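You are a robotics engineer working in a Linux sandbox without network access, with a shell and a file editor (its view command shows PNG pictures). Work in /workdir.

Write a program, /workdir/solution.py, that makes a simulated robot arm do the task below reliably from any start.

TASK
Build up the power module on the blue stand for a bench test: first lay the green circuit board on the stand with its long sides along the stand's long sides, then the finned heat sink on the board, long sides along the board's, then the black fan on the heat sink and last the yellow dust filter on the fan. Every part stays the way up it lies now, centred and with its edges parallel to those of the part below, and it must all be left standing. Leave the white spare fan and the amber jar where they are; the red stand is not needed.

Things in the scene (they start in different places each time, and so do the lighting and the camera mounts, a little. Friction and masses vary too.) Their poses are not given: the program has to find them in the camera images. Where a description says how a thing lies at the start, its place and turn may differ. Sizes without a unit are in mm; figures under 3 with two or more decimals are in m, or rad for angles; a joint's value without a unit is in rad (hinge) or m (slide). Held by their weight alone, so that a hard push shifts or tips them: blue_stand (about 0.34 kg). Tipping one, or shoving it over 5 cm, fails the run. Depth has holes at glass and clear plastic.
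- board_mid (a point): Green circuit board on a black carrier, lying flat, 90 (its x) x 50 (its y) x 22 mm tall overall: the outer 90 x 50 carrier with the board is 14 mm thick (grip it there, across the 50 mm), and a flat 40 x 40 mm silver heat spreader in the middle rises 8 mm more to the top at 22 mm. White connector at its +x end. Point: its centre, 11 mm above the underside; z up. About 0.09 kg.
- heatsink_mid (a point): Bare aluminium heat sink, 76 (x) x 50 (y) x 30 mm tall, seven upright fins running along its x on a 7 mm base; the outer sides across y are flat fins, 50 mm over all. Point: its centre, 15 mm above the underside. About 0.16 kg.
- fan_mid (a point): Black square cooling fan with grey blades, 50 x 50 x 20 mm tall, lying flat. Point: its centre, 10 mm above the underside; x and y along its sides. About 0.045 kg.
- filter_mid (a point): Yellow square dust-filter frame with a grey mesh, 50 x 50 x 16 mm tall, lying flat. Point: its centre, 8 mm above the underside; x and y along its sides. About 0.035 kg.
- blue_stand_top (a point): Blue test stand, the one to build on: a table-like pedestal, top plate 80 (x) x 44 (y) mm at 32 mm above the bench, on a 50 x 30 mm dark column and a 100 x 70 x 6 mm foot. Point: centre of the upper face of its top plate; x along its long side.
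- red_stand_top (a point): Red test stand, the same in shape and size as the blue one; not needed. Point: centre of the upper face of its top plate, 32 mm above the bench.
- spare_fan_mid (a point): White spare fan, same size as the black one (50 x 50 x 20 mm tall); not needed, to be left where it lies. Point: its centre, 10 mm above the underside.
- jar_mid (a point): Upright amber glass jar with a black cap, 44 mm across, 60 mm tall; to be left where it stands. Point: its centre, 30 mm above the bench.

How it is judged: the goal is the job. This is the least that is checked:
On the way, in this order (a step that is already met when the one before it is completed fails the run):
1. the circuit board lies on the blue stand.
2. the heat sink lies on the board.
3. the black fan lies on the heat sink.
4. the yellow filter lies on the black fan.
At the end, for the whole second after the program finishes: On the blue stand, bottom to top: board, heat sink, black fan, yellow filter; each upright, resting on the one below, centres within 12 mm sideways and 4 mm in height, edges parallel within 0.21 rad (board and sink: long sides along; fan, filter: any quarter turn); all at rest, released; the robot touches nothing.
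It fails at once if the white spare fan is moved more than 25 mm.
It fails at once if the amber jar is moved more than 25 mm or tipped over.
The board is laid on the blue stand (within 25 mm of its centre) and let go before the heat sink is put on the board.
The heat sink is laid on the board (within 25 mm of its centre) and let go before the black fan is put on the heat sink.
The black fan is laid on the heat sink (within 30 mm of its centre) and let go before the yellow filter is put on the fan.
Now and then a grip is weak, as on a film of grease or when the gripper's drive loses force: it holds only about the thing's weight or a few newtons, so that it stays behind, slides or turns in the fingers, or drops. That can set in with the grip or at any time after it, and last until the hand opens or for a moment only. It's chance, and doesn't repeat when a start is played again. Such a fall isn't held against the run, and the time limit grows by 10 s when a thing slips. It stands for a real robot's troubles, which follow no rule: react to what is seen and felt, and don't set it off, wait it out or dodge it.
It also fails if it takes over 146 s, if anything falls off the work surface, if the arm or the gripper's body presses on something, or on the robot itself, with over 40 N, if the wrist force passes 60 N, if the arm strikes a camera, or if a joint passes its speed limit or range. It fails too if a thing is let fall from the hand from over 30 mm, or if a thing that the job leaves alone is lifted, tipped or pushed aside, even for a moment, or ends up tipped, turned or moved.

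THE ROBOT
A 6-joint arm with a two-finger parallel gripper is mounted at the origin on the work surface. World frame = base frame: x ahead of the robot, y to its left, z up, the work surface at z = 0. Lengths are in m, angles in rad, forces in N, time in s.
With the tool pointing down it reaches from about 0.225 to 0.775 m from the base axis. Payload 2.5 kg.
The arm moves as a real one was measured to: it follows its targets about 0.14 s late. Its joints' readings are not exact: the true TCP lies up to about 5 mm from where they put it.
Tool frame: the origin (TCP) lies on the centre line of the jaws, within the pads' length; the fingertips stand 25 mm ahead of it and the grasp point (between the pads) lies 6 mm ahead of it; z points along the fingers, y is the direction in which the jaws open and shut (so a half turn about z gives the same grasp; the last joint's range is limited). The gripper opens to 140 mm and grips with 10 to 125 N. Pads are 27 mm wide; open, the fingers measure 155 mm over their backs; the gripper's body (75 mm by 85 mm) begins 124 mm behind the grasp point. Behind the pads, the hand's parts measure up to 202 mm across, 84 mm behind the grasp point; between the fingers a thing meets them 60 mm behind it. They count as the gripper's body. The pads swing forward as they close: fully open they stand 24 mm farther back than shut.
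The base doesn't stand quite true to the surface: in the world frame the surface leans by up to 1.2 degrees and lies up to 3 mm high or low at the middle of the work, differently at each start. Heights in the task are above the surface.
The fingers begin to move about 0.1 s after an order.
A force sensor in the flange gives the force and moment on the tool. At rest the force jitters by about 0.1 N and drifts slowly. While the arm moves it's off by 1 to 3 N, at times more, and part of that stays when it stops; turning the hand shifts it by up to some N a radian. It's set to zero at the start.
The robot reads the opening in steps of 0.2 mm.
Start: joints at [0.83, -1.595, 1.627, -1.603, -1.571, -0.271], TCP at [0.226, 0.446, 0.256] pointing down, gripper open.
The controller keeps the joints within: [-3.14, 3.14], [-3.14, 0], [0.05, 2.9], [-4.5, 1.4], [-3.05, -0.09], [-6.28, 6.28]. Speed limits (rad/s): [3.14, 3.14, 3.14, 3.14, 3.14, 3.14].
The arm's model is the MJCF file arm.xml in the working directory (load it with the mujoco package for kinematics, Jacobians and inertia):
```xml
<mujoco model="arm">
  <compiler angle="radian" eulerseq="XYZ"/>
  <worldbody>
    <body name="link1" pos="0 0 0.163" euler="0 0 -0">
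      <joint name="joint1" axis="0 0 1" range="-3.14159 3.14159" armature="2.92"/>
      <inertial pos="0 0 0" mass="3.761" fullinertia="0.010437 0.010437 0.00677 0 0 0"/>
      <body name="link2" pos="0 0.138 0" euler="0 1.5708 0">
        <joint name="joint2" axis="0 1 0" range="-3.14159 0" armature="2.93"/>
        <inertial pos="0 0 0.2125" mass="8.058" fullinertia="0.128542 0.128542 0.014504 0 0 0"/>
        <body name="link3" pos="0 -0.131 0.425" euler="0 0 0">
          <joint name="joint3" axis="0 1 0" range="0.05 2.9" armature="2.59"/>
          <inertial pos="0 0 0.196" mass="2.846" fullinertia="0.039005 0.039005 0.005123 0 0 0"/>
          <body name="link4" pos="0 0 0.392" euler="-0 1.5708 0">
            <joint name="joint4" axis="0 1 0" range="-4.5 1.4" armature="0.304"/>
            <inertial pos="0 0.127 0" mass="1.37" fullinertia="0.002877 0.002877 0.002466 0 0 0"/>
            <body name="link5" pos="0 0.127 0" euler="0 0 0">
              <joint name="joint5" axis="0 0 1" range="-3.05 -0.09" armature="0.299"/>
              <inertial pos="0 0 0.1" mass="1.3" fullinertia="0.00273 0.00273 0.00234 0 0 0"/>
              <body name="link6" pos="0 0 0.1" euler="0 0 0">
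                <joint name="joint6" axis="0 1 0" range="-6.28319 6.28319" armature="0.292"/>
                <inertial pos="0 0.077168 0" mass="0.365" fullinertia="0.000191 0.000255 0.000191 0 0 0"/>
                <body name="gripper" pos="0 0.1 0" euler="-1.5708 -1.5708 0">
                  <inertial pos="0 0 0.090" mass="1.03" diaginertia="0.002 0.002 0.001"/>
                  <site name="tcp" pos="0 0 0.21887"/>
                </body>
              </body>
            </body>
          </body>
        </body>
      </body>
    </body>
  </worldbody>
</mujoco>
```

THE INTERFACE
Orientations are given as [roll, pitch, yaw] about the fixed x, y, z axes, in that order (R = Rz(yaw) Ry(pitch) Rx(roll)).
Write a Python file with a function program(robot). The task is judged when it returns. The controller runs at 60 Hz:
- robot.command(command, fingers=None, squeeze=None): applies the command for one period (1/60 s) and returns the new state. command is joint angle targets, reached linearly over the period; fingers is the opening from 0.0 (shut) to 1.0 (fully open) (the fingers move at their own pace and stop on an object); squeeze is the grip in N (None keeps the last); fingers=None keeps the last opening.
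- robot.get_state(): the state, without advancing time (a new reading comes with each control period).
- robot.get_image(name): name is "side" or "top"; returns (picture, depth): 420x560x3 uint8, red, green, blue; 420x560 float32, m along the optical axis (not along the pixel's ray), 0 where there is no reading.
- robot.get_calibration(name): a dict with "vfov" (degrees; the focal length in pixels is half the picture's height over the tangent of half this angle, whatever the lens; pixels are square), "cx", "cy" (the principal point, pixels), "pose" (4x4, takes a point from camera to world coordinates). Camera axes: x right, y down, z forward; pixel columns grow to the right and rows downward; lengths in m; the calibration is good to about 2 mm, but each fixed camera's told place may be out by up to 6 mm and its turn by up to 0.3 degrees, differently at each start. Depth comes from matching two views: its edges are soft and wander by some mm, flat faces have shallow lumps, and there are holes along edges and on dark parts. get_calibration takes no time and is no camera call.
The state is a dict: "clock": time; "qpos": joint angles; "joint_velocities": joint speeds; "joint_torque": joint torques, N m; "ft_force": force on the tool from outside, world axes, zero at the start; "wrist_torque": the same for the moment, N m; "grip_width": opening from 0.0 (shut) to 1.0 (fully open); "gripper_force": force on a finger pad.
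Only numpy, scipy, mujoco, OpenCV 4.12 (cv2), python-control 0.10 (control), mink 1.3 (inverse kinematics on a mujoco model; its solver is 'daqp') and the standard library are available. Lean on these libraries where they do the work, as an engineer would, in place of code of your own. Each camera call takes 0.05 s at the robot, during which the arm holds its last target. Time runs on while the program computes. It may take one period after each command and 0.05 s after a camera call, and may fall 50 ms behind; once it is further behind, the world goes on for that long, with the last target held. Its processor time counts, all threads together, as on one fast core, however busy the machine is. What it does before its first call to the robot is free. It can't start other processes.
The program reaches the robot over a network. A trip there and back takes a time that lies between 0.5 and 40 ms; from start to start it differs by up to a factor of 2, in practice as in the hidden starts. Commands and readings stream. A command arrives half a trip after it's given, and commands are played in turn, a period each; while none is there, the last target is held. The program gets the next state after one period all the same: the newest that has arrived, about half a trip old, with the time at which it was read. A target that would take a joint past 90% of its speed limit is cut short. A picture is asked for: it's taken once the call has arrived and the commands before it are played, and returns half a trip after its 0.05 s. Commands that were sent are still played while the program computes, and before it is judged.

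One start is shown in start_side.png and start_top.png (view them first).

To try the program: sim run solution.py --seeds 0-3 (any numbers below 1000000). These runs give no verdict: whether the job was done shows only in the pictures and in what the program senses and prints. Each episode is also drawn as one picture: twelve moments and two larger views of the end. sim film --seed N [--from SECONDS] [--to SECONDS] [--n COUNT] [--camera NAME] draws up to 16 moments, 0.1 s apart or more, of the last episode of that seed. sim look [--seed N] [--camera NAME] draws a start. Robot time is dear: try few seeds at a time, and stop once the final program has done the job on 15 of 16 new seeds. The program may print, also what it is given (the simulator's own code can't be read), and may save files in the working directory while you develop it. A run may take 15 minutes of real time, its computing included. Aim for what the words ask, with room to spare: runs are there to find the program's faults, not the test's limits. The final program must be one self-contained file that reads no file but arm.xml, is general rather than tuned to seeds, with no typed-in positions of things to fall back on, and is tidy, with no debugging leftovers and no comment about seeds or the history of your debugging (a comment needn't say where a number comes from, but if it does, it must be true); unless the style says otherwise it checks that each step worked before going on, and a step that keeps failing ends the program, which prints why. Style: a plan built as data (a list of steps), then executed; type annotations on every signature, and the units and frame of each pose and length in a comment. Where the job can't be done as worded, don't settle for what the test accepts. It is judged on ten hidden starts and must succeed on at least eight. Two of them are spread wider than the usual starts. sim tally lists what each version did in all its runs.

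View /workdir/start_side.png

View /workdir/start_top.png

```bash
cd /workdir; ls -la; cat arm.xml; sim --help; sim run --help; nproc; python -V
```

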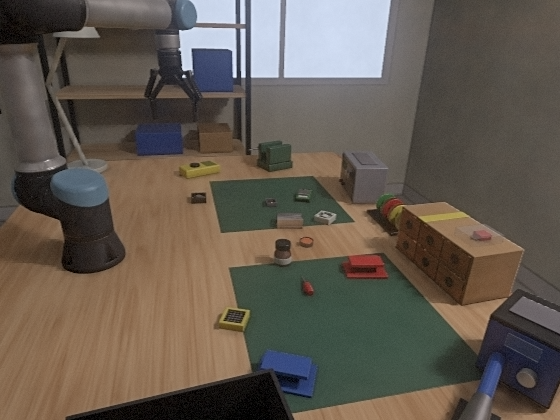

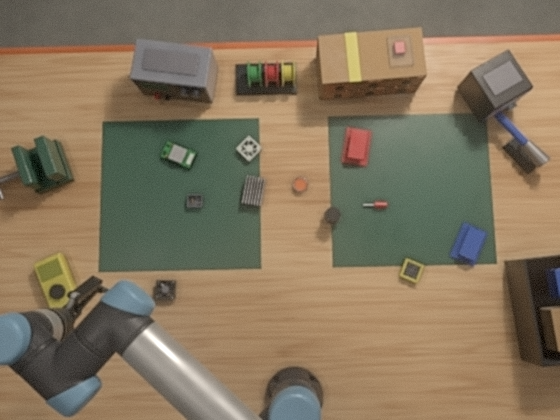

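```text
total 676
drwxr-xr-x  3 agent agent   4096 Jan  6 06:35 .
drwxr-xr-x 23 root  root    4096 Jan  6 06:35 ..
-rw-r--r--  1 agent agent   1910 Jan  1  1970 arm.xml
drwxr-xr-x  2 agent agent   4096 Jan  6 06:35 pics
-rw-r--r--  1 agent agent 334595 Jan  1  1970 start_side.png
-rw-r--r--  1 agent agent 339953 Jan  1  1970 start_top.png
<mujoco model="arm">
  <compiler angle="radian" eulerseq="XYZ"/>
  <worldbody>
    <body name="link1" pos="0 0 0.163" euler="0 0 -0">
      <joint name="joint1" axis="0 0 1" range="-3.14159 3.14159" armature="2.92"/>
      <inertial pos="0 0 0" mass="3.761" fullinertia="0.010437 0.010437 0.00677 0 0 0"/>
      <body name="link2" pos="0 0.138 0" euler="0 1.5708 0">
        <joint name="joint2" axis="0 1 0" range="-3.14159 0" armature="2.93"/>
        <inertial pos="0 0 0.2125" mass="8.058" fullinertia="0.128542 0.128542 0.014504 0 0 0"/>
        <body name="link3" pos="0 -0.131 0.425" euler="0 0 0">
          <joint name="joint3" axis="0 1 0" range="0.05 2.9" armature="2.59"/>
          <inertial pos="0 0 0.196" mass="2.846" fullinertia="0.039005 0.039005 0.005123 0 0 0"/>
          <body name="link4" pos="0 0 0.392" euler="-0 1.5708 0">
            <joint name="joint4" axis="0 1 0" range="-4.5 1.4" armature="0.304"/>
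            <inertial pos="0 0.127 0" mass="1.37" fullinertia="0.002877 0.002877 0.002466 0 0 0"/>
            <body name="link5" pos="0 0.127 0" euler="0 0 0">
              <joint name="joint5" axis="0 0 1" range="-3.05 -0.09" armature="0.299"/>
              <inertial pos="0 0 0.1" mass="1.3" fullinertia="0.00273 0.00273 0.00234 0 0 0"/>
              <body name="link6" pos="0 0 0.1" euler="0 0 0">
                <joint name="joint6" axis="0 1 0" range="-6.28319 6.28319" armature="0.292"/>
                <inertial pos="0 0.077168 0" mass="0.365" fullinertia="0.000191 0.000255 0.000191 0 0 0"/>
                <body name="gripper" pos="0 0.1 0" euler="-1.5708 -1.5708 0">
                  <inertial pos="0 0 0.090" mass="1.03" diaginertia="0.002 0.002 0.001"/>
                  <site name="tcp" pos="0 0 0.21887"/>
                </body>
              </body>
            </body>
          </body>
        </body>
      </body>
    </body>
  </worldbody>
</mujoco>usage: sim [-h] {run,look,film,tally} ...

positional arguments:
  {run,look,film,tally}

options:
  -h, --help            show this help message and exit
usage: sim run [-h] [--seeds SEEDS] [--film] program

positional arguments:
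  program

options:
  -h, --help     show this help message and exit
  --seeds SEEDS
  --film
4
Python 3.13.15
```

```bash
cd /workdir; sim look --help; sim film --help; for s in 1 2 3 4 5 6; do sim look --seed $s --camera top; done; ls pics
```

```text
usage: sim look [-h] [--seed SEED] [--camera CAMERA]

options:
  -h, --help       show this help message and exit
  --seed SEED
  --camera CAMERA
usage: sim film [-h] [--seed SEED] [--from START] [--to STOP] [--n N]
                [--camera CAMERA]

options:
  -h, --help       show this help message and exit
  --seed SEED
  --from START
  --to STOP
  --n N
  --camera CAMERA
picture: /workdir/pics/look_1.png
picture: /workdir/pics/look_2.png
picture: /workdir/pics/look_3.png
picture: /workdir/pics/look_4.png
picture: /workdir/pics/look_5.png
picture: /workdir/pics/look_6.png
look_1.png
look_2.png
look_3.png
look_4.png
look_5.png
look_6.png
```

```bash
cd /workdir; python -c "
import cv2,numpy as np
ims=[cv2.imread(f'pics/look_{i}.png') for i in range(1,7)]
print(ims[0].shape)
cv2.imwrite('pics/m.png',np.vstack([np.hstack(ims[0:3]),np.hstack(ims[3:6])]))"
```

View /workdir/pics/m.png

```text
(420, 560, 3)
```

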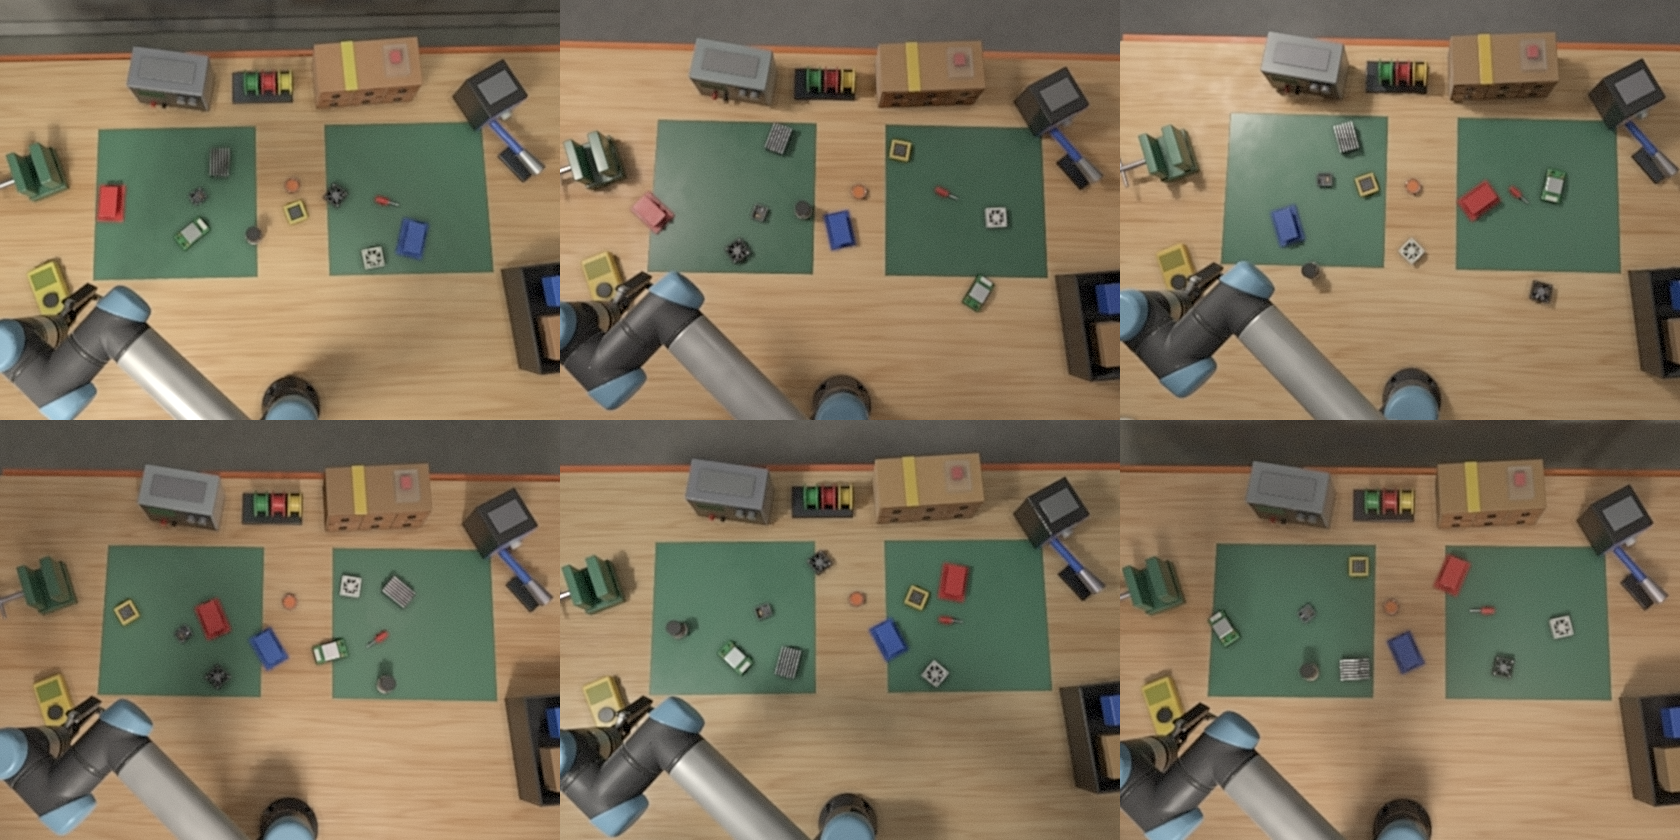

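```bash
cd /workdir; mkdir -p data; cat > cap.py <<'E'
import numpy as np, pickle, time, os
def program(robot):
    d={}
    for n in ("top","side"):
        d[n]=dict(cal=robot.get_calibration(n),frames=[robot.get_image(n) for _ in range(5)])
    d['state']=robot.get_state()
    print(d['state'], d['top']['cal'], d['side']['cal'])
    pickle.dump(d,open(f'/workdir/data/cap_{time.time_ns()}.pkl','wb'))
E
time sim run cap.py --seeds 0-1; ls data pics
```

```text
seed 0: ran (1.82 s)
  peaks (forces smoothed over 0.04 s; joint_speed as a share of its limit): {'wrist_N': 0.02, 'joint_speed': 0.0}
  printed:
    {'clock': 0.5167, 'qpos': array([ 0.829704, -1.5945  ,  1.6272  , -1.6035  , -1.5708  , -0.271296]), 'joint_velocities': array([-9.26784139e-04,  8.28058657e-04,  9.74537305e-05,  1.81999881e-03,
           -1.79643419e-03,  7.75396629e-04]), 'joint_torque': array([-1.35444160e-02, -2.31187689e+01, -2.37180899e+01, -2.62652922e+00,
           -2.41453260e-02,  1.72567711e-02]), 'ft_force': array([ 0.25355729, -0.16726541, -0.0270273 ]), 'wrist_torque': array([ 0.00326659,  0.00324811, -0.0099166 ]), 'gripper_force': 0.0, 'grip_width': 1.0007428571428572} {'vfov': 42.76508976165267, 'cx': 282.621223443515, 'cy': 208.7621800207247, 'pose': array([[-0.00732118, -0.98860526,  0.15035303,  0.29648269],
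           [-0.99992426,  0.00872512,  0.00868009, -0.00879591],
           [-0.00989303, -0.15027809, -0.98859427,  1.41973043],
           [ 0.        ,  0.        ,  0.        ,  1.        ]])} {'vfov': 54.480930064279136, 'cx': 274.8442391711436, 'cy': 212.56419256812777, 'pose': array([[ 0.96351016, -0.10858556,  0.24465763,  0.22696869],
           [-0.26763015, -0.40692286,  0.87337729, -0.99309426],
           [ 0.00472062, -0.90698565, -0.42113508,  0.53854113],
           [ 0.        ,  0.        ,  0.        ,  1.        ]])}
seed 1: ran (1.82 s)
  peaks (forces smoothed over 0.04 s; joint_speed as a share of its limit): {'wrist_N': 0.05, 'joint_speed': 0.0}
  printed:
    {'clock': 0.5167, 'qpos': array([ 0.829704, -1.5945  ,  1.6272  , -1.6035  , -1.5708  , -0.271296]), 'joint_velocities': array([ 0.00155954, -0.00017412,  0.00029856, -0.00087184, -0.00069478,
            0.00064892]), 'joint_torque': array([ -0.45854703, -22.24244878, -23.74611287,  -2.64659021,
            -0.06016171,   0.03863139]), 'ft_force': array([-0.32270829,  0.09524753, -0.06528778]), 'wrist_torque': array([ 0.00233441, -0.0058412 , -0.0070925 ]), 'gripper_force': 0.0, 'grip_width': 1.0007428571428572} {'vfov': 42.76508976165267, 'cx': 282.621223443515, 'cy': 208.7621800207247, 'pose': array([[-2.00123009e-02, -9.89752862e-01,  1.41381679e-01,
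             3.02340554e-01],
           [-9.99794595e-01,  2.02644795e-02,  3.44007146e-04,
             1.91602089e-02],
           [-3.20550820e-03, -1.41345754e-01, -9.89955101e-01,
             1.44149905e+00],
           [ 0.00000000e+00,  0.00000000e+00,  0.00000000e+00,
             1.00000000e+00]])} {'vfov': 54.480930064279136, 'cx': 274.8442391711436, 'cy': 212.56419256812777, 'pose': array([[ 0.95857013, -0.1615611 ,  0.23460886,  0.23569528],
           [-0.28193132, -0.42035517,  0.86244783, -0.97209037],
           [-0.04071897, -0.89286031, -0.44848905,  0.56671835],
           [ 0.        ,  0.        ,  0.        ,  1.        ]])}
2 run
data:
cap_1799217399157851608.pkl
cap_1799217399526273296.pkl

pics:
look_1.png
look_2.png
look_3.png
look_4.png
look_5.png
look_6.png
m.png

real	0m4.870s
user	0m0.022s
sys	0m0.014s
```

```bash
cd /workdir; sed -i '/print(d/d' cap.py; sim run cap.py --seeds 2-19 | tail -3; i=0; for f in $(ls data/cap_*.pkl | sort); do mv $f data/s$i.pkl; i=$((i+1)); done; ls data
cat > v.py <<'E'
import pickle,numpy as np,cv2,sys
def cloud(cal,dep):
    f=210/np.tan(np.radians(cal['vfov'])/2)
    v,u=np.mgrid[:420,:560]
    P=np.stack([(u-cal['cx'])/f*dep,(v-cal['cy'])/f*dep,dep],-1)
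    return P@cal['pose'][:3,:3].T+cal['pose'][:3,3]
d=pickle.load(open(f'data/s{sys.argv[1]}.pkl','rb'))
rows=[]
for n,(sl) in (('top',np.s_[100:320,80:520]),('side',np.s_[160:380,100:540])):
    fr=d[n]['frames']
    rgb=np.mean([f[0] for f in fr],0).astype(np.uint8)
    D=np.array([f[1] for f in fr]); ok=D>0
    m=D.sum(0)/np.maximum(ok.sum(0),1)
    print(n,'frame std',np.median(D.std(0)[ok.all(0)]), np.array([f[0] for f in fr]).std(0).mean())
    z=cloud(d[n]['cal'],m)[...,2]
    c=cv2.applyColorMap(np.clip((z+.015)/.065*255,0,255).astype(np.uint8),cv2.COLORMAP_TURBO); c[m==0]=0
    rows+= [np.hstack([cv2.resize(a[sl],None,fx=2.2,fy=2.2,interpolation=cv2.INTER_NEAREST) for a in (rgb[...,::-1],c)])]
cv2.imwrite('pics/v.png',np.vstack(rows))
E
python v.py 0
```

View /workdir/pics/v.png

```text
seed 19: ran (1.82 s)
  peaks (forces smoothed over 0.04 s; joint_speed as a share of its limit): {'wrist_N': 0.02, 'joint_speed': 0.0}
18 run
s0.pkl
s1.pkl
s10.pkl
s11.pkl
s12.pkl
s13.pkl
s14.pkl
s15.pkl
s16.pkl
s17.pkl
s18.pkl
s19.pkl
s2.pkl
s3.pkl
s4.pkl
s5.pkl
s6.pkl
s7.pkl
s8.pkl
s9.pkl
top frame std 0.0029964834 2.2476162265723816
side frame std 0.0024695068 1.4806248985682284
```

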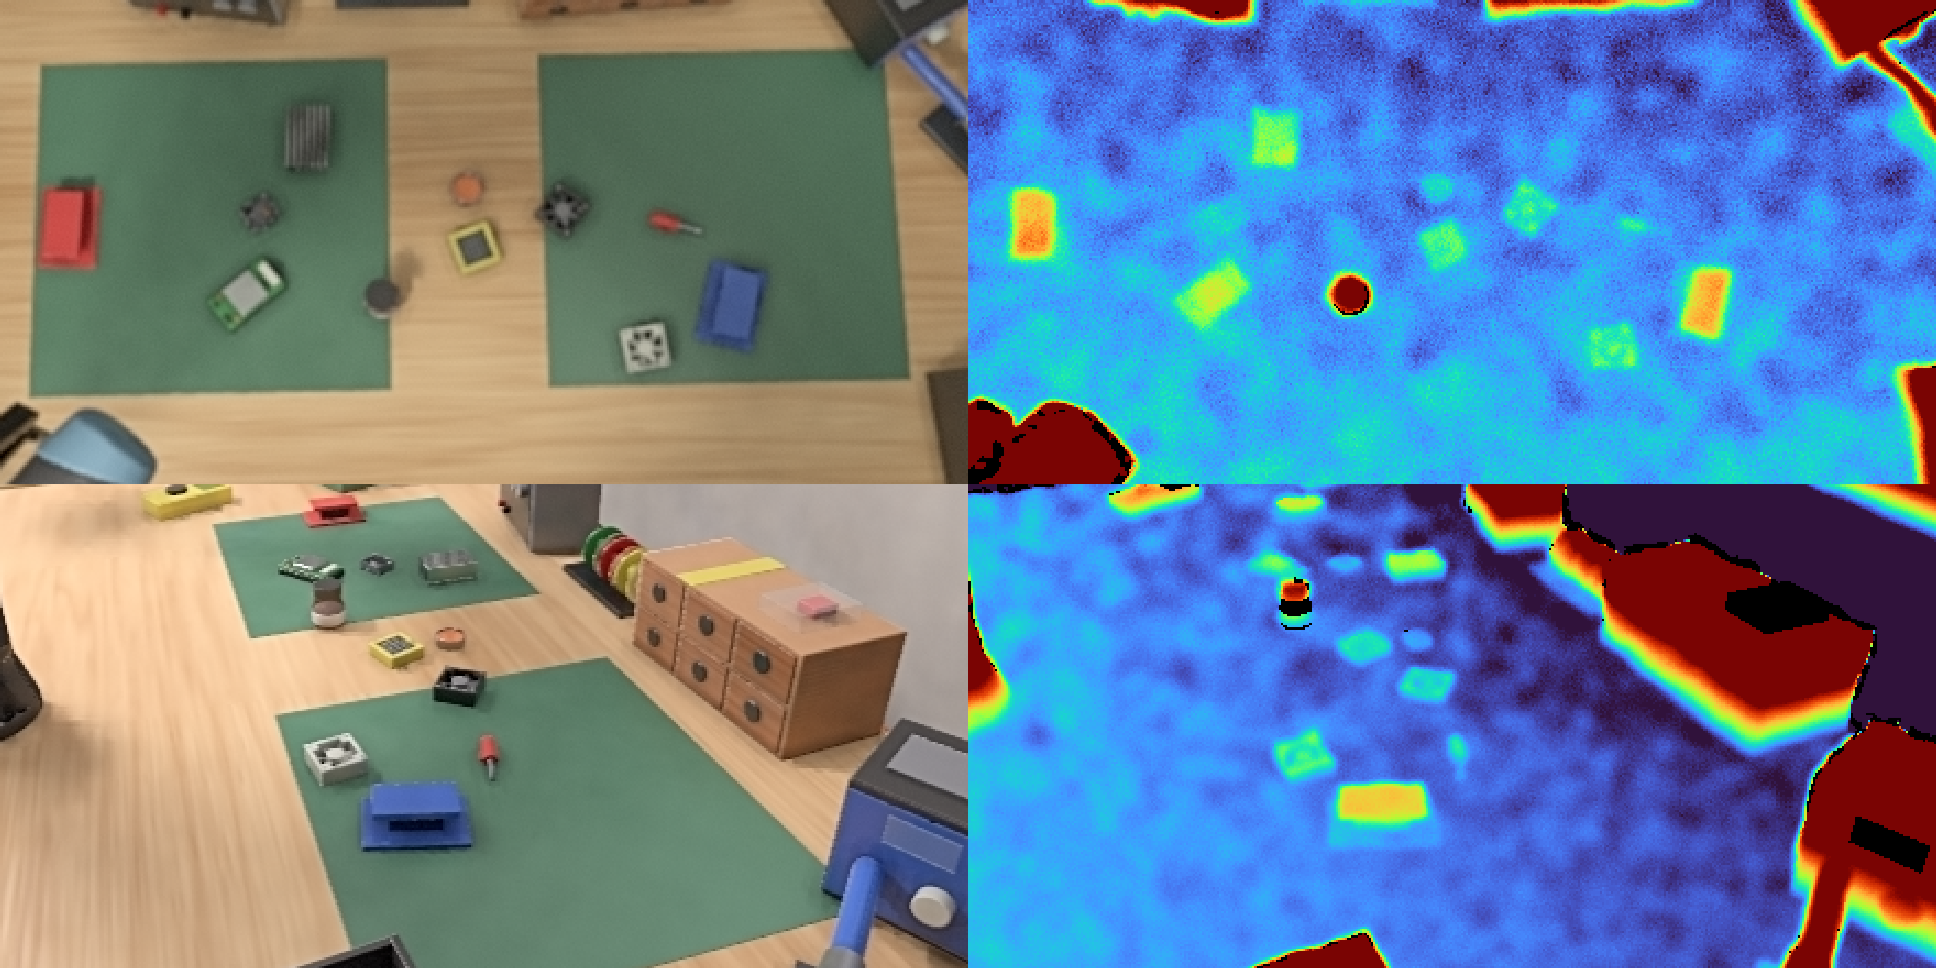

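```bash
cd /workdir; cat > v2.py <<'E'
import pickle,numpy as np,cv2,sys
from scipy import ndimage as ni
def cloud(cal,dep):
    f=210/np.tan(np.radians(cal['vfov'])/2)
    v,u=np.mgrid[:420,:560]
    P=np.stack([(u-cal['cx'])/f*dep,(v-cal['cy'])/f*dep,dep],-1)
    return P@cal['pose'][:3,:3].T+cal['pose'][:3,3]
rows=[];allp=[]
for s in range(20):
    d=pickle.load(open(f'data/s{s}.pkl','rb'))
    pl=[]
    for n in ('side','top'):
        fr=d[n]['frames']
        rgb=np.mean([f[0] for f in fr],0).astype(np.uint8)
        D=np.array([f[1] for f in fr]); ok=D>0
        m=D.sum(0)/np.maximum(ok.sum(0),1)
        P=cloud(d[n]['cal'],m)
        roi=(m>0)&(P[...,0]>.15)&(P[...,0]<.72)&(abs(P[...,1])<.55)
        sel=roi&(abs(P[...,2])<.03)
        for t in (.01,.006,.005):
            c=np.linalg.lstsq(np.c_[P[sel][:,0]-.45,P[sel][:,1],np.ones(sel.sum())],P[sel][:,2],rcond=None)[0]
            h=P[...,2]-(c[0]*(P[...,0]-.45)+c[1]*P[...,1]+c[2]); sel=roi&(abs(h)<t)
        pl.append(np.r_[np.degrees(c[:2]),c[2]*1e3].round(2))
    print(s,pl,d['top']['cal']['pose'][:3,3].round(3))
    hs=cv2.GaussianBlur(np.where(m>0,h,0),(0,0),1)
    lab,k=ni.label((hs>.008)&roi)
    tiles=[]
    for i in range(1,k+1):
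        M=lab==i
        if 150<M.sum()<1300 and hs[M].max()<.07:
            v,u=ni.center_of_mass(M);u=int(u);v=int(v)
            if u<28 or u>530 or v<28: continue
            allp.append(P[M].mean(0))
            a=cv2.resize(rgb[v-28:v+28,u-28:u+28,::-1],None,fx=3,fy=3,interpolation=cv2.INTER_CUBIC)
            b=cv2.resize(cv2.applyColorMap(np.clip((h[v-28:v+28,u-28:u+28]+.01)/.05*255,0,255).astype(np.uint8),cv2.COLORMAP_TURBO),None,fx=3,fy=3)
            tiles.append(np.vstack([a,b]))
    tiles=(tiles+[np.zeros((336,168,3),np.uint8)]*11)[:11]
    rows.append(np.hstack(tiles))
cv2.imwrite('pics/v.png',np.vstack(rows[:4]))
cv2.imwrite('pics/v2.png',np.vstack([r[:168] for r in rows[4:14]]))
allp=np.array(allp); r=np.hypot(allp[:,0],allp[:,1]); print(np.percentile(allp[:,0],[0,5,50,95,100]),np.percentile(allp[:,1],[0,5,50,95,100]),np.percentile(r,[0,5,50,95,100]))
E
python v2.py
```

View /workdir/pics/v.png

View /workdir/pics/v2.png

```text
0 [array([-1.03, -0.09, -6.5 ]), array([-1.  ,  0.23, -1.63])] [0.302 0.019 1.441]
1 [array([-0.21,  0.77,  1.85]), array([-0.03,  0.71,  4.88])] [ 0.296 -0.009  1.42 ]
2 [array([0.51, 0.91, 0.49]), array([0.41, 0.86, 0.87])] [0.285 0.015 1.442]
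3 [array([-0.73, -0.  ,  7.29]), array([-0.69, -0.2 ,  1.28])] [0.297 0.01  1.447]
4 [array([ 1.19,  0.08, -8.41]), array([ 1.13,  0.11, -5.93])] [0.274 0.009 1.438]
5 [array([0.13, 1.16, 4.85]), array([ 0.03,  1.01, -3.22])] [0.289 0.005 1.429]
6 [array([-0.54,  0.16,  2.69]), array([-0.77, -0.07, -1.64])] [ 0.336 -0.002  1.436]
7 [array([-0.46, -0.19,  1.1 ]), array([-0.45, -0.09,  2.56])] [0.32  0.028 1.435]
8 [array([0.57, 0.91, 1.91]), array([0.77, 0.92, 1.09])] [ 0.262 -0.015  1.421]
9 [array([-0.83, -0.17,  2.69]), array([-0.74, -0.45, -0.03])] [0.308 0.027 1.445]
10 [array([-0.88,  0.66,  8.93]), array([-0.85,  0.64,  2.9 ])] [ 0.335 -0.003  1.452]
11 [array([ 0.76, -0.57,  3.82]), array([ 0.93, -0.37, -4.26])] [0.279 0.038 1.43 ]
12 [array([ 0.52, -0.31,  4.14]), array([ 0.31, -0.42, -3.47])] [0.274 0.019 1.444]
13 [array([-0.9 ,  0.31,  2.97]), array([-0.42,  0.36, 12.69])] [0.33  0.007 1.447]
14 [array([ 0.67, -0.47, -1.52]), array([ 0.56, -0.43, -6.02])] [0.296 0.028 1.434]
15 [array([ 0.13,  0.84, -4.75]), array([ 0.08,  0.98, -3.52])] [ 2.81e-01 -1.00e-03  1.44e+00]
16 [array([ 0.05, -0.56,  7.86]), array([-0.07, -0.67,  8.39])] [0.294 0.007 1.444]
17 [array([0.3 , 0.74, 0.04]), array([ 0.17,  1.02, -4.31])] [0.31  0.007 1.429]
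18 [array([1.07, 0.48, 4.58]), array([ 0.98,  0.34, -1.13])] [ 0.275 -0.005  1.44 ]
19 [array([ 0.88,  0.58, -1.54]), array([ 0.72,  0.67, -0.61])] [ 0.296 -0.005  1.435]
[0.2790831  0.33827107 0.49587271 0.68130318 0.69496458] [-0.46357793 -0.42179777 -0.00643261  0.42808305  0.52556959] [0.37775956 0.43686419 0.56115481 0.71262682 0.75309579]
```

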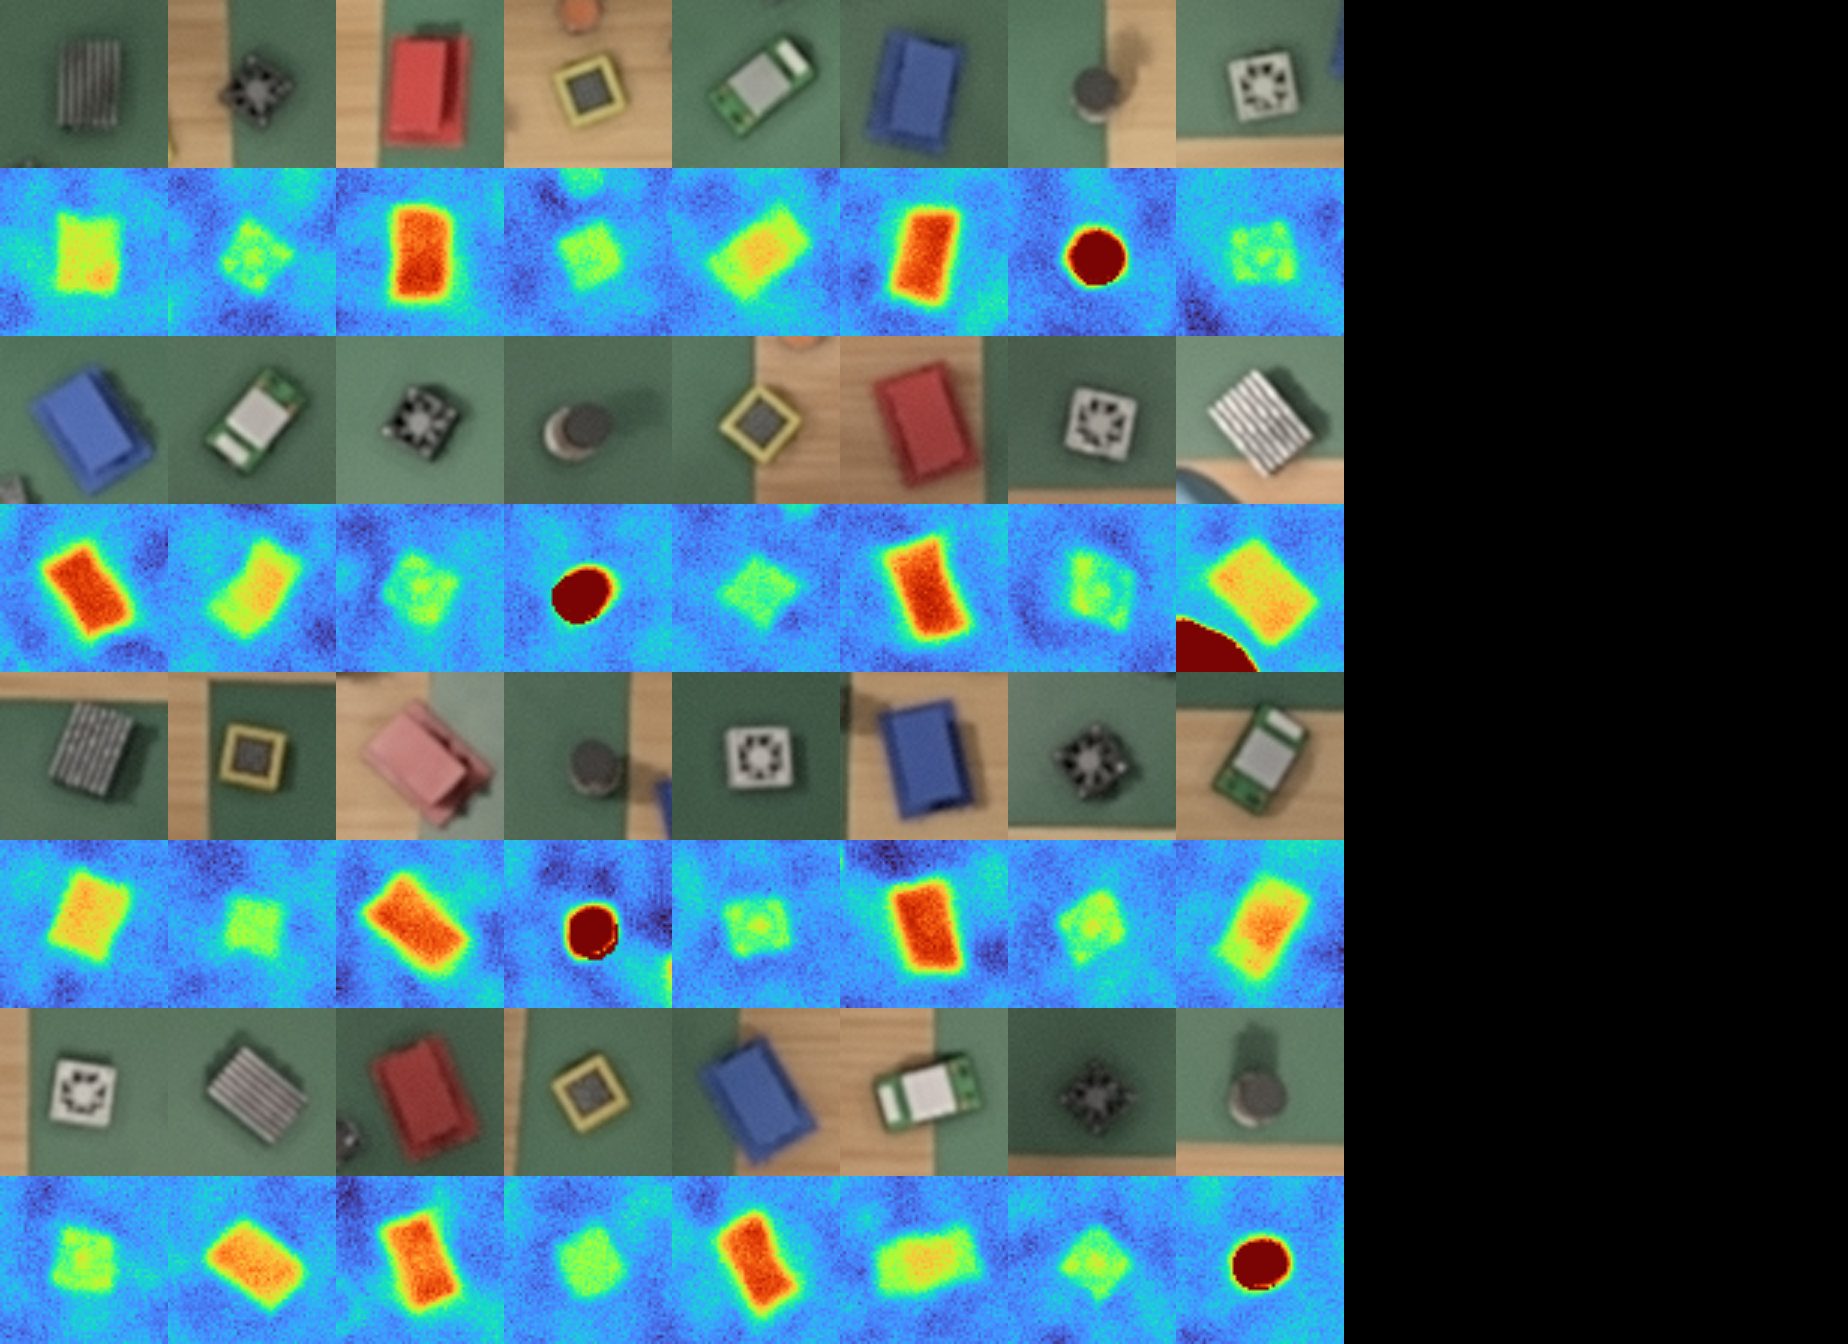

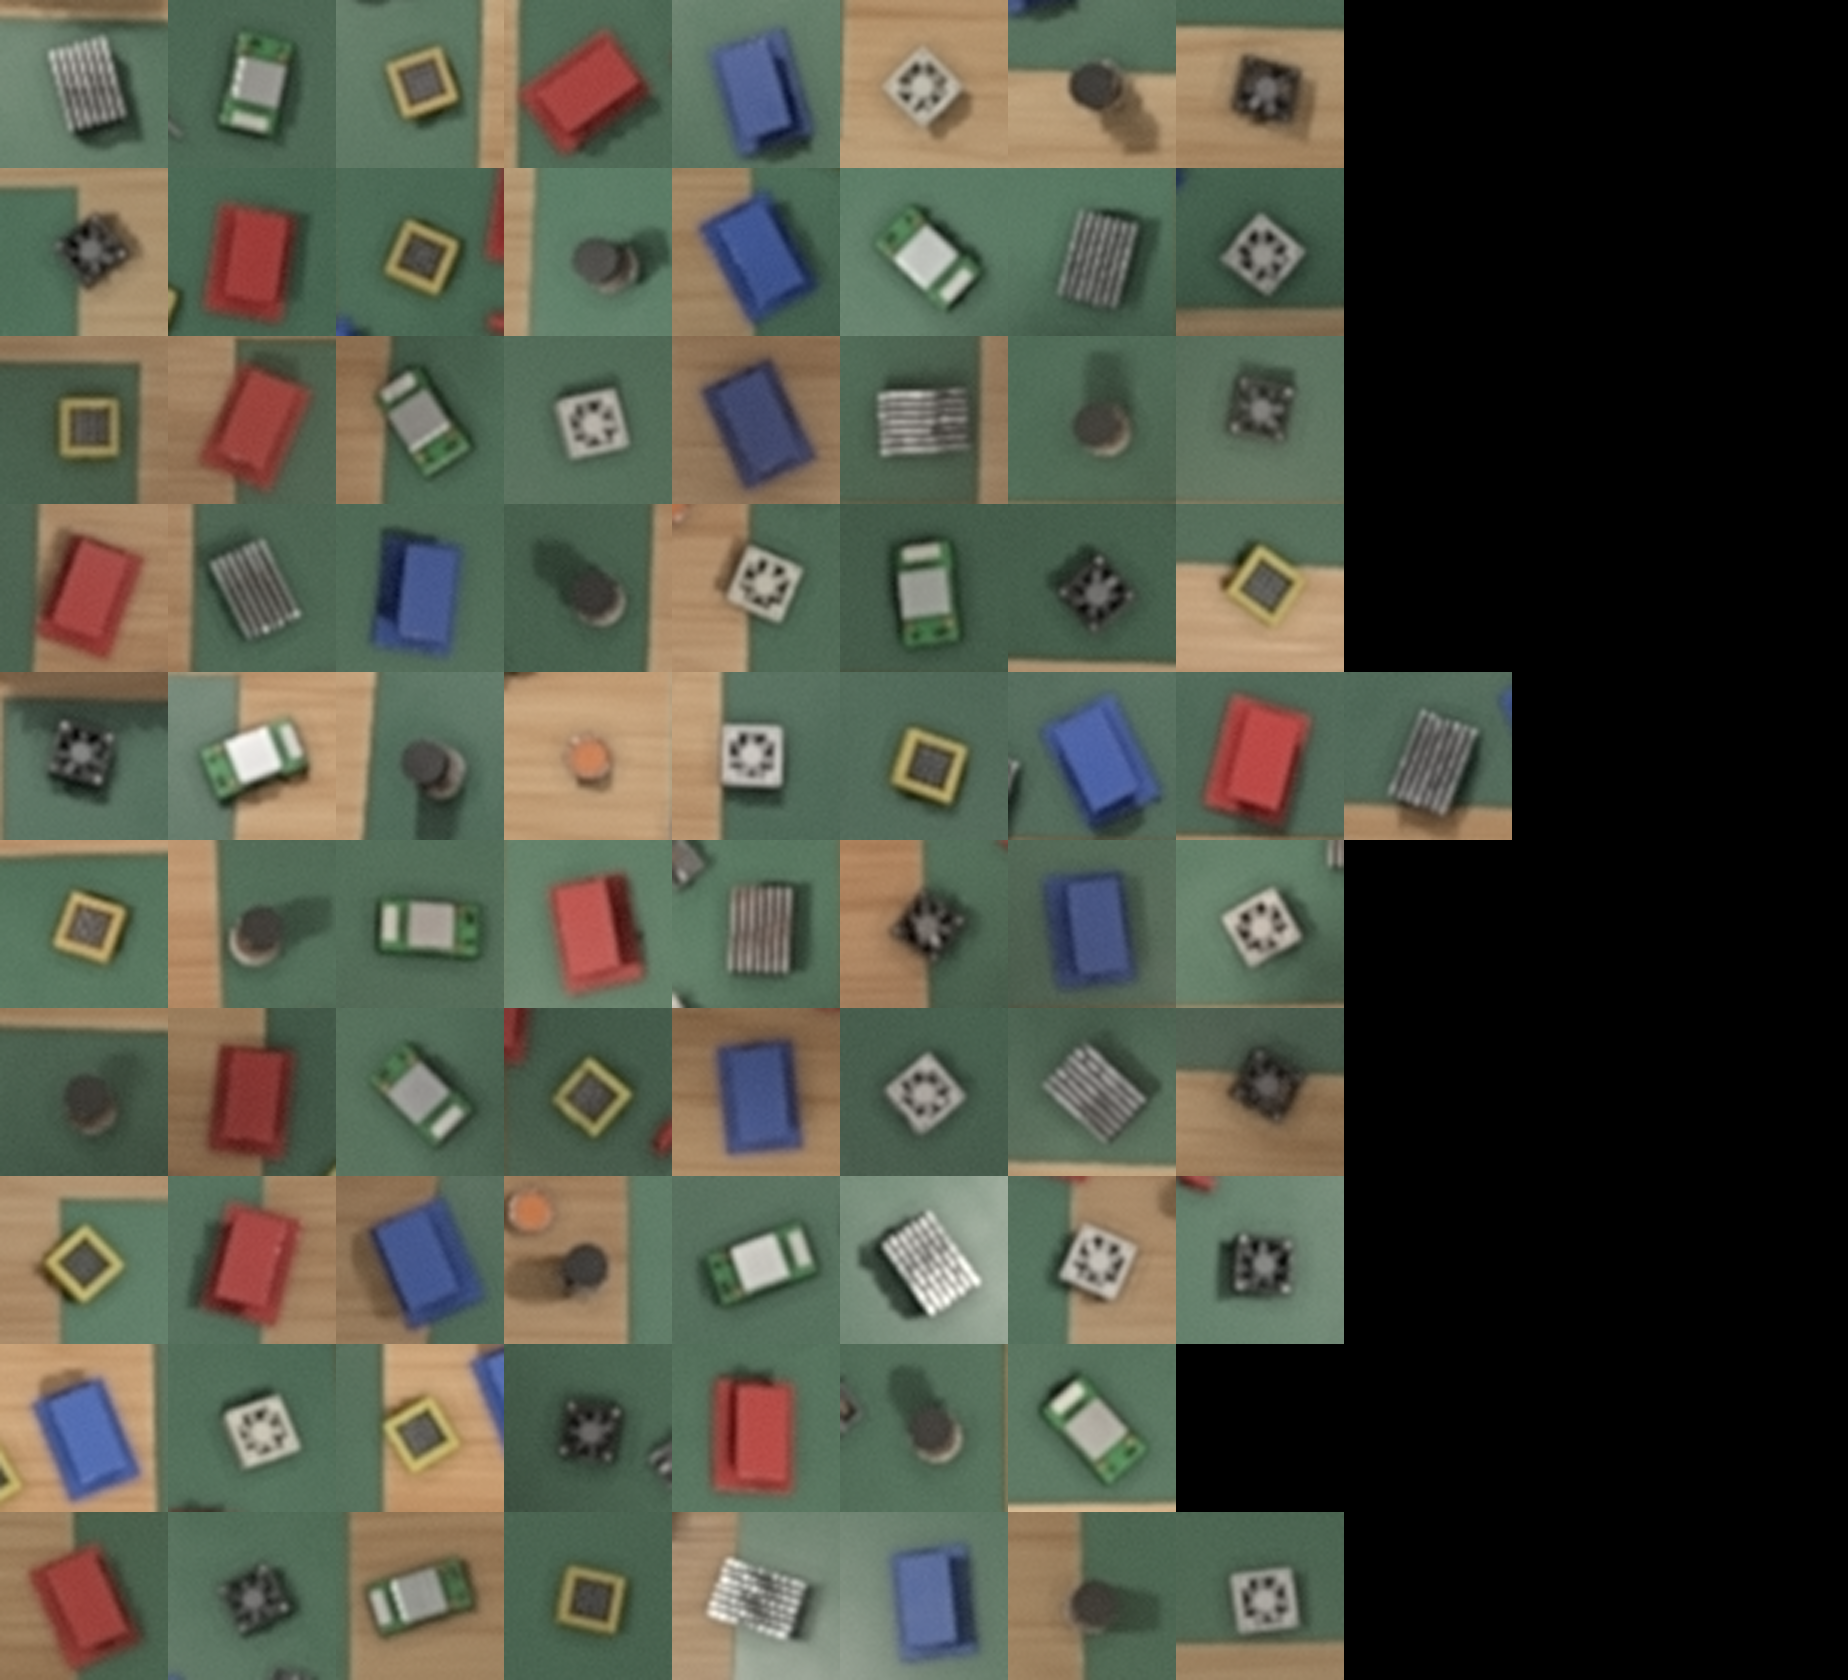

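```bash
cd /workdir; cat > exp1.py <<'E'
import numpy as np, pickle, time, mujoco, mink
from scipy.spatial.transform import Rotation as Rot, Slerp
m=mujoco.MjModel.from_xml_path('arm.xml'); cfg=mink.Configuration(m); probe=mink.Configuration(m)
task=mink.FrameTask('tcp','site',1.0,1.0)
def fk(q):
    probe.update(q); T=probe.get_transform_frame_to_world('tcp','site').as_matrix(); return T[:3,3].copy(),T[:3,:3].copy()
def ik(p,R,q,n=2):
    cfg.update(q); task.set_target(mink.SE3.from_rotation_and_translation(mink.SO3.from_matrix(R),p))
    for _ in range(n): cfg.integrate_inplace(mink.solve_ik(cfg,[task],1.0,'daqp',1e-8,limits=[]),1.0)
    return cfg.q.copy()
def down(yaw): return Rot.from_euler('xyz',[np.pi,0,yaw]).as_matrix()
def program(robot):
    S=dict(q=robot.get_state()['qpos'].copy()); log=[]; out={}
    def cmd(q,tag='',**k):
        S['q']=q; s=robot.command(q,**k); log.append((tag,q,s)); return s
    def wait(t,tag='',**k):
        for _ in range(int(t*60)): s=cmd(S['q'],tag,**k)
        return s
    def mj(q1,T):
        q0=S['q']
        for t in np.linspace(0,1,int(T*60)+1)[1:]: cmd(q0+(q1-q0)*(10*t**3-15*t**4+6*t**5),'mj')
    def ml(p1,R1,T):
        p0,R0=fk(S['q']); sl=Slerp([0,1],Rot.from_matrix([R0,R1]))
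        for t in np.linspace(0,1,int(T*60)+1)[1:]:
            u=min(1,10*t**3-15*t**4+6*t**5); cmd(ik(p0+(p1-p0)*u,sl(u).as_matrix(),S['q']),'ml')
    def look(): return {n:dict(cal=robot.get_calibration(n),frames=[robot.get_image(n) for _ in range(4)]) for n in ('top','side')}
    print(fk(S['q']))
    q=S['q'].copy(); q[0]=1.2; mj(q,1); wait(.3); out['park']=look()
    wait(1.5,'close',fingers=0.0,squeeze=40)
    out['tips']=[]
    for az in (0.7,0,-0.7):
        Rz=Rot.from_euler('z',az).as_matrix()
        # hand leans outward from the base
        R=Rz@Rot.from_euler('y',-0.8).as_matrix()@down(0)
        p=Rz@np.array([0.55,0,0.12])
        q=ik(p,R,S['q'],30) if az==0.7 else S['q']+np.array([-.7,0,0,0,0,0])
        print(q.round(2))
        mj(q,2); s=wait(.5); out['tips'].append((s['qpos'],look()))
    ml(np.array([.3,-.1,.15]),down(0),2)
    ml(np.array([.29,0,.045]),down(0),1.5)
    for w,v in ((0,.004),(50,.006),(80,.008),(110,.008)):
        s=wait(1,'open%d'%w,fingers=w/140); f0=np.mean([l[2]['ft_force'] for l in log[-10:]],0)
        p,R=fk(S['q'])
        while p[2]>-.02:
            p=p-[0,0,v/60]; s=cmd(ik(p,R,S['q']),'touch%d'%w)
            if s['ft_force'][2]-f0[2]>2.5: break
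        pm=fk(s['qpos'])[0]; print(w,s['grip_width']*140,'cmd',p[2],'meas',pm[2])
        for _ in range(25): cmd(ik(pm+[0,0,.0005],R,S['q']),'back%d'%w)
        ml(p+[0,0,.008],R,.5)
    out['log']=log
    pickle.dump(out,open(f'/workdir/data/exp1.pkl','wb'))
E
sim run exp1.py --seeds 0
```

```text
seed 0: ran (34.53 s)
  peaks (forces smoothed over 0.04 s; joint_speed as a share of its limit): {'wrist_N': 15.36, 'joint_speed': 0.49}
  printed:
    (array([0.22635568, 0.44583708, 0.25619272]), array([[ 4.52701412e-01,  8.91662173e-01,  3.50527585e-06],
           [ 8.91662173e-01, -4.52701412e-01, -6.85246659e-06],
           [-4.52324193e-06,  6.22764319e-06, -1.00000000e+00]]))
    [ 0.27 -1.61  2.54 -3.25 -1.27 -0.31]
    [-0.43 -1.61  2.54 -3.25 -1.27 -0.31]
    [-1.13 -1.61  2.54 -3.25 -1.27 -0.31]
    0 0.0 cmd 0.024600000000000274 meas 0.025125434789679962
    50 50.007 cmd 0.022799999999999977 meas 0.023584791863719534
    80 79.969 cmd 0.018533333333333235 meas 0.019566528110669223
    110 109.931 cmd 0.011733333333333137 meas 0.012765897752657407
seed 0 drawn, picture: /workdir/pics/film_21_0.png
1 run
```

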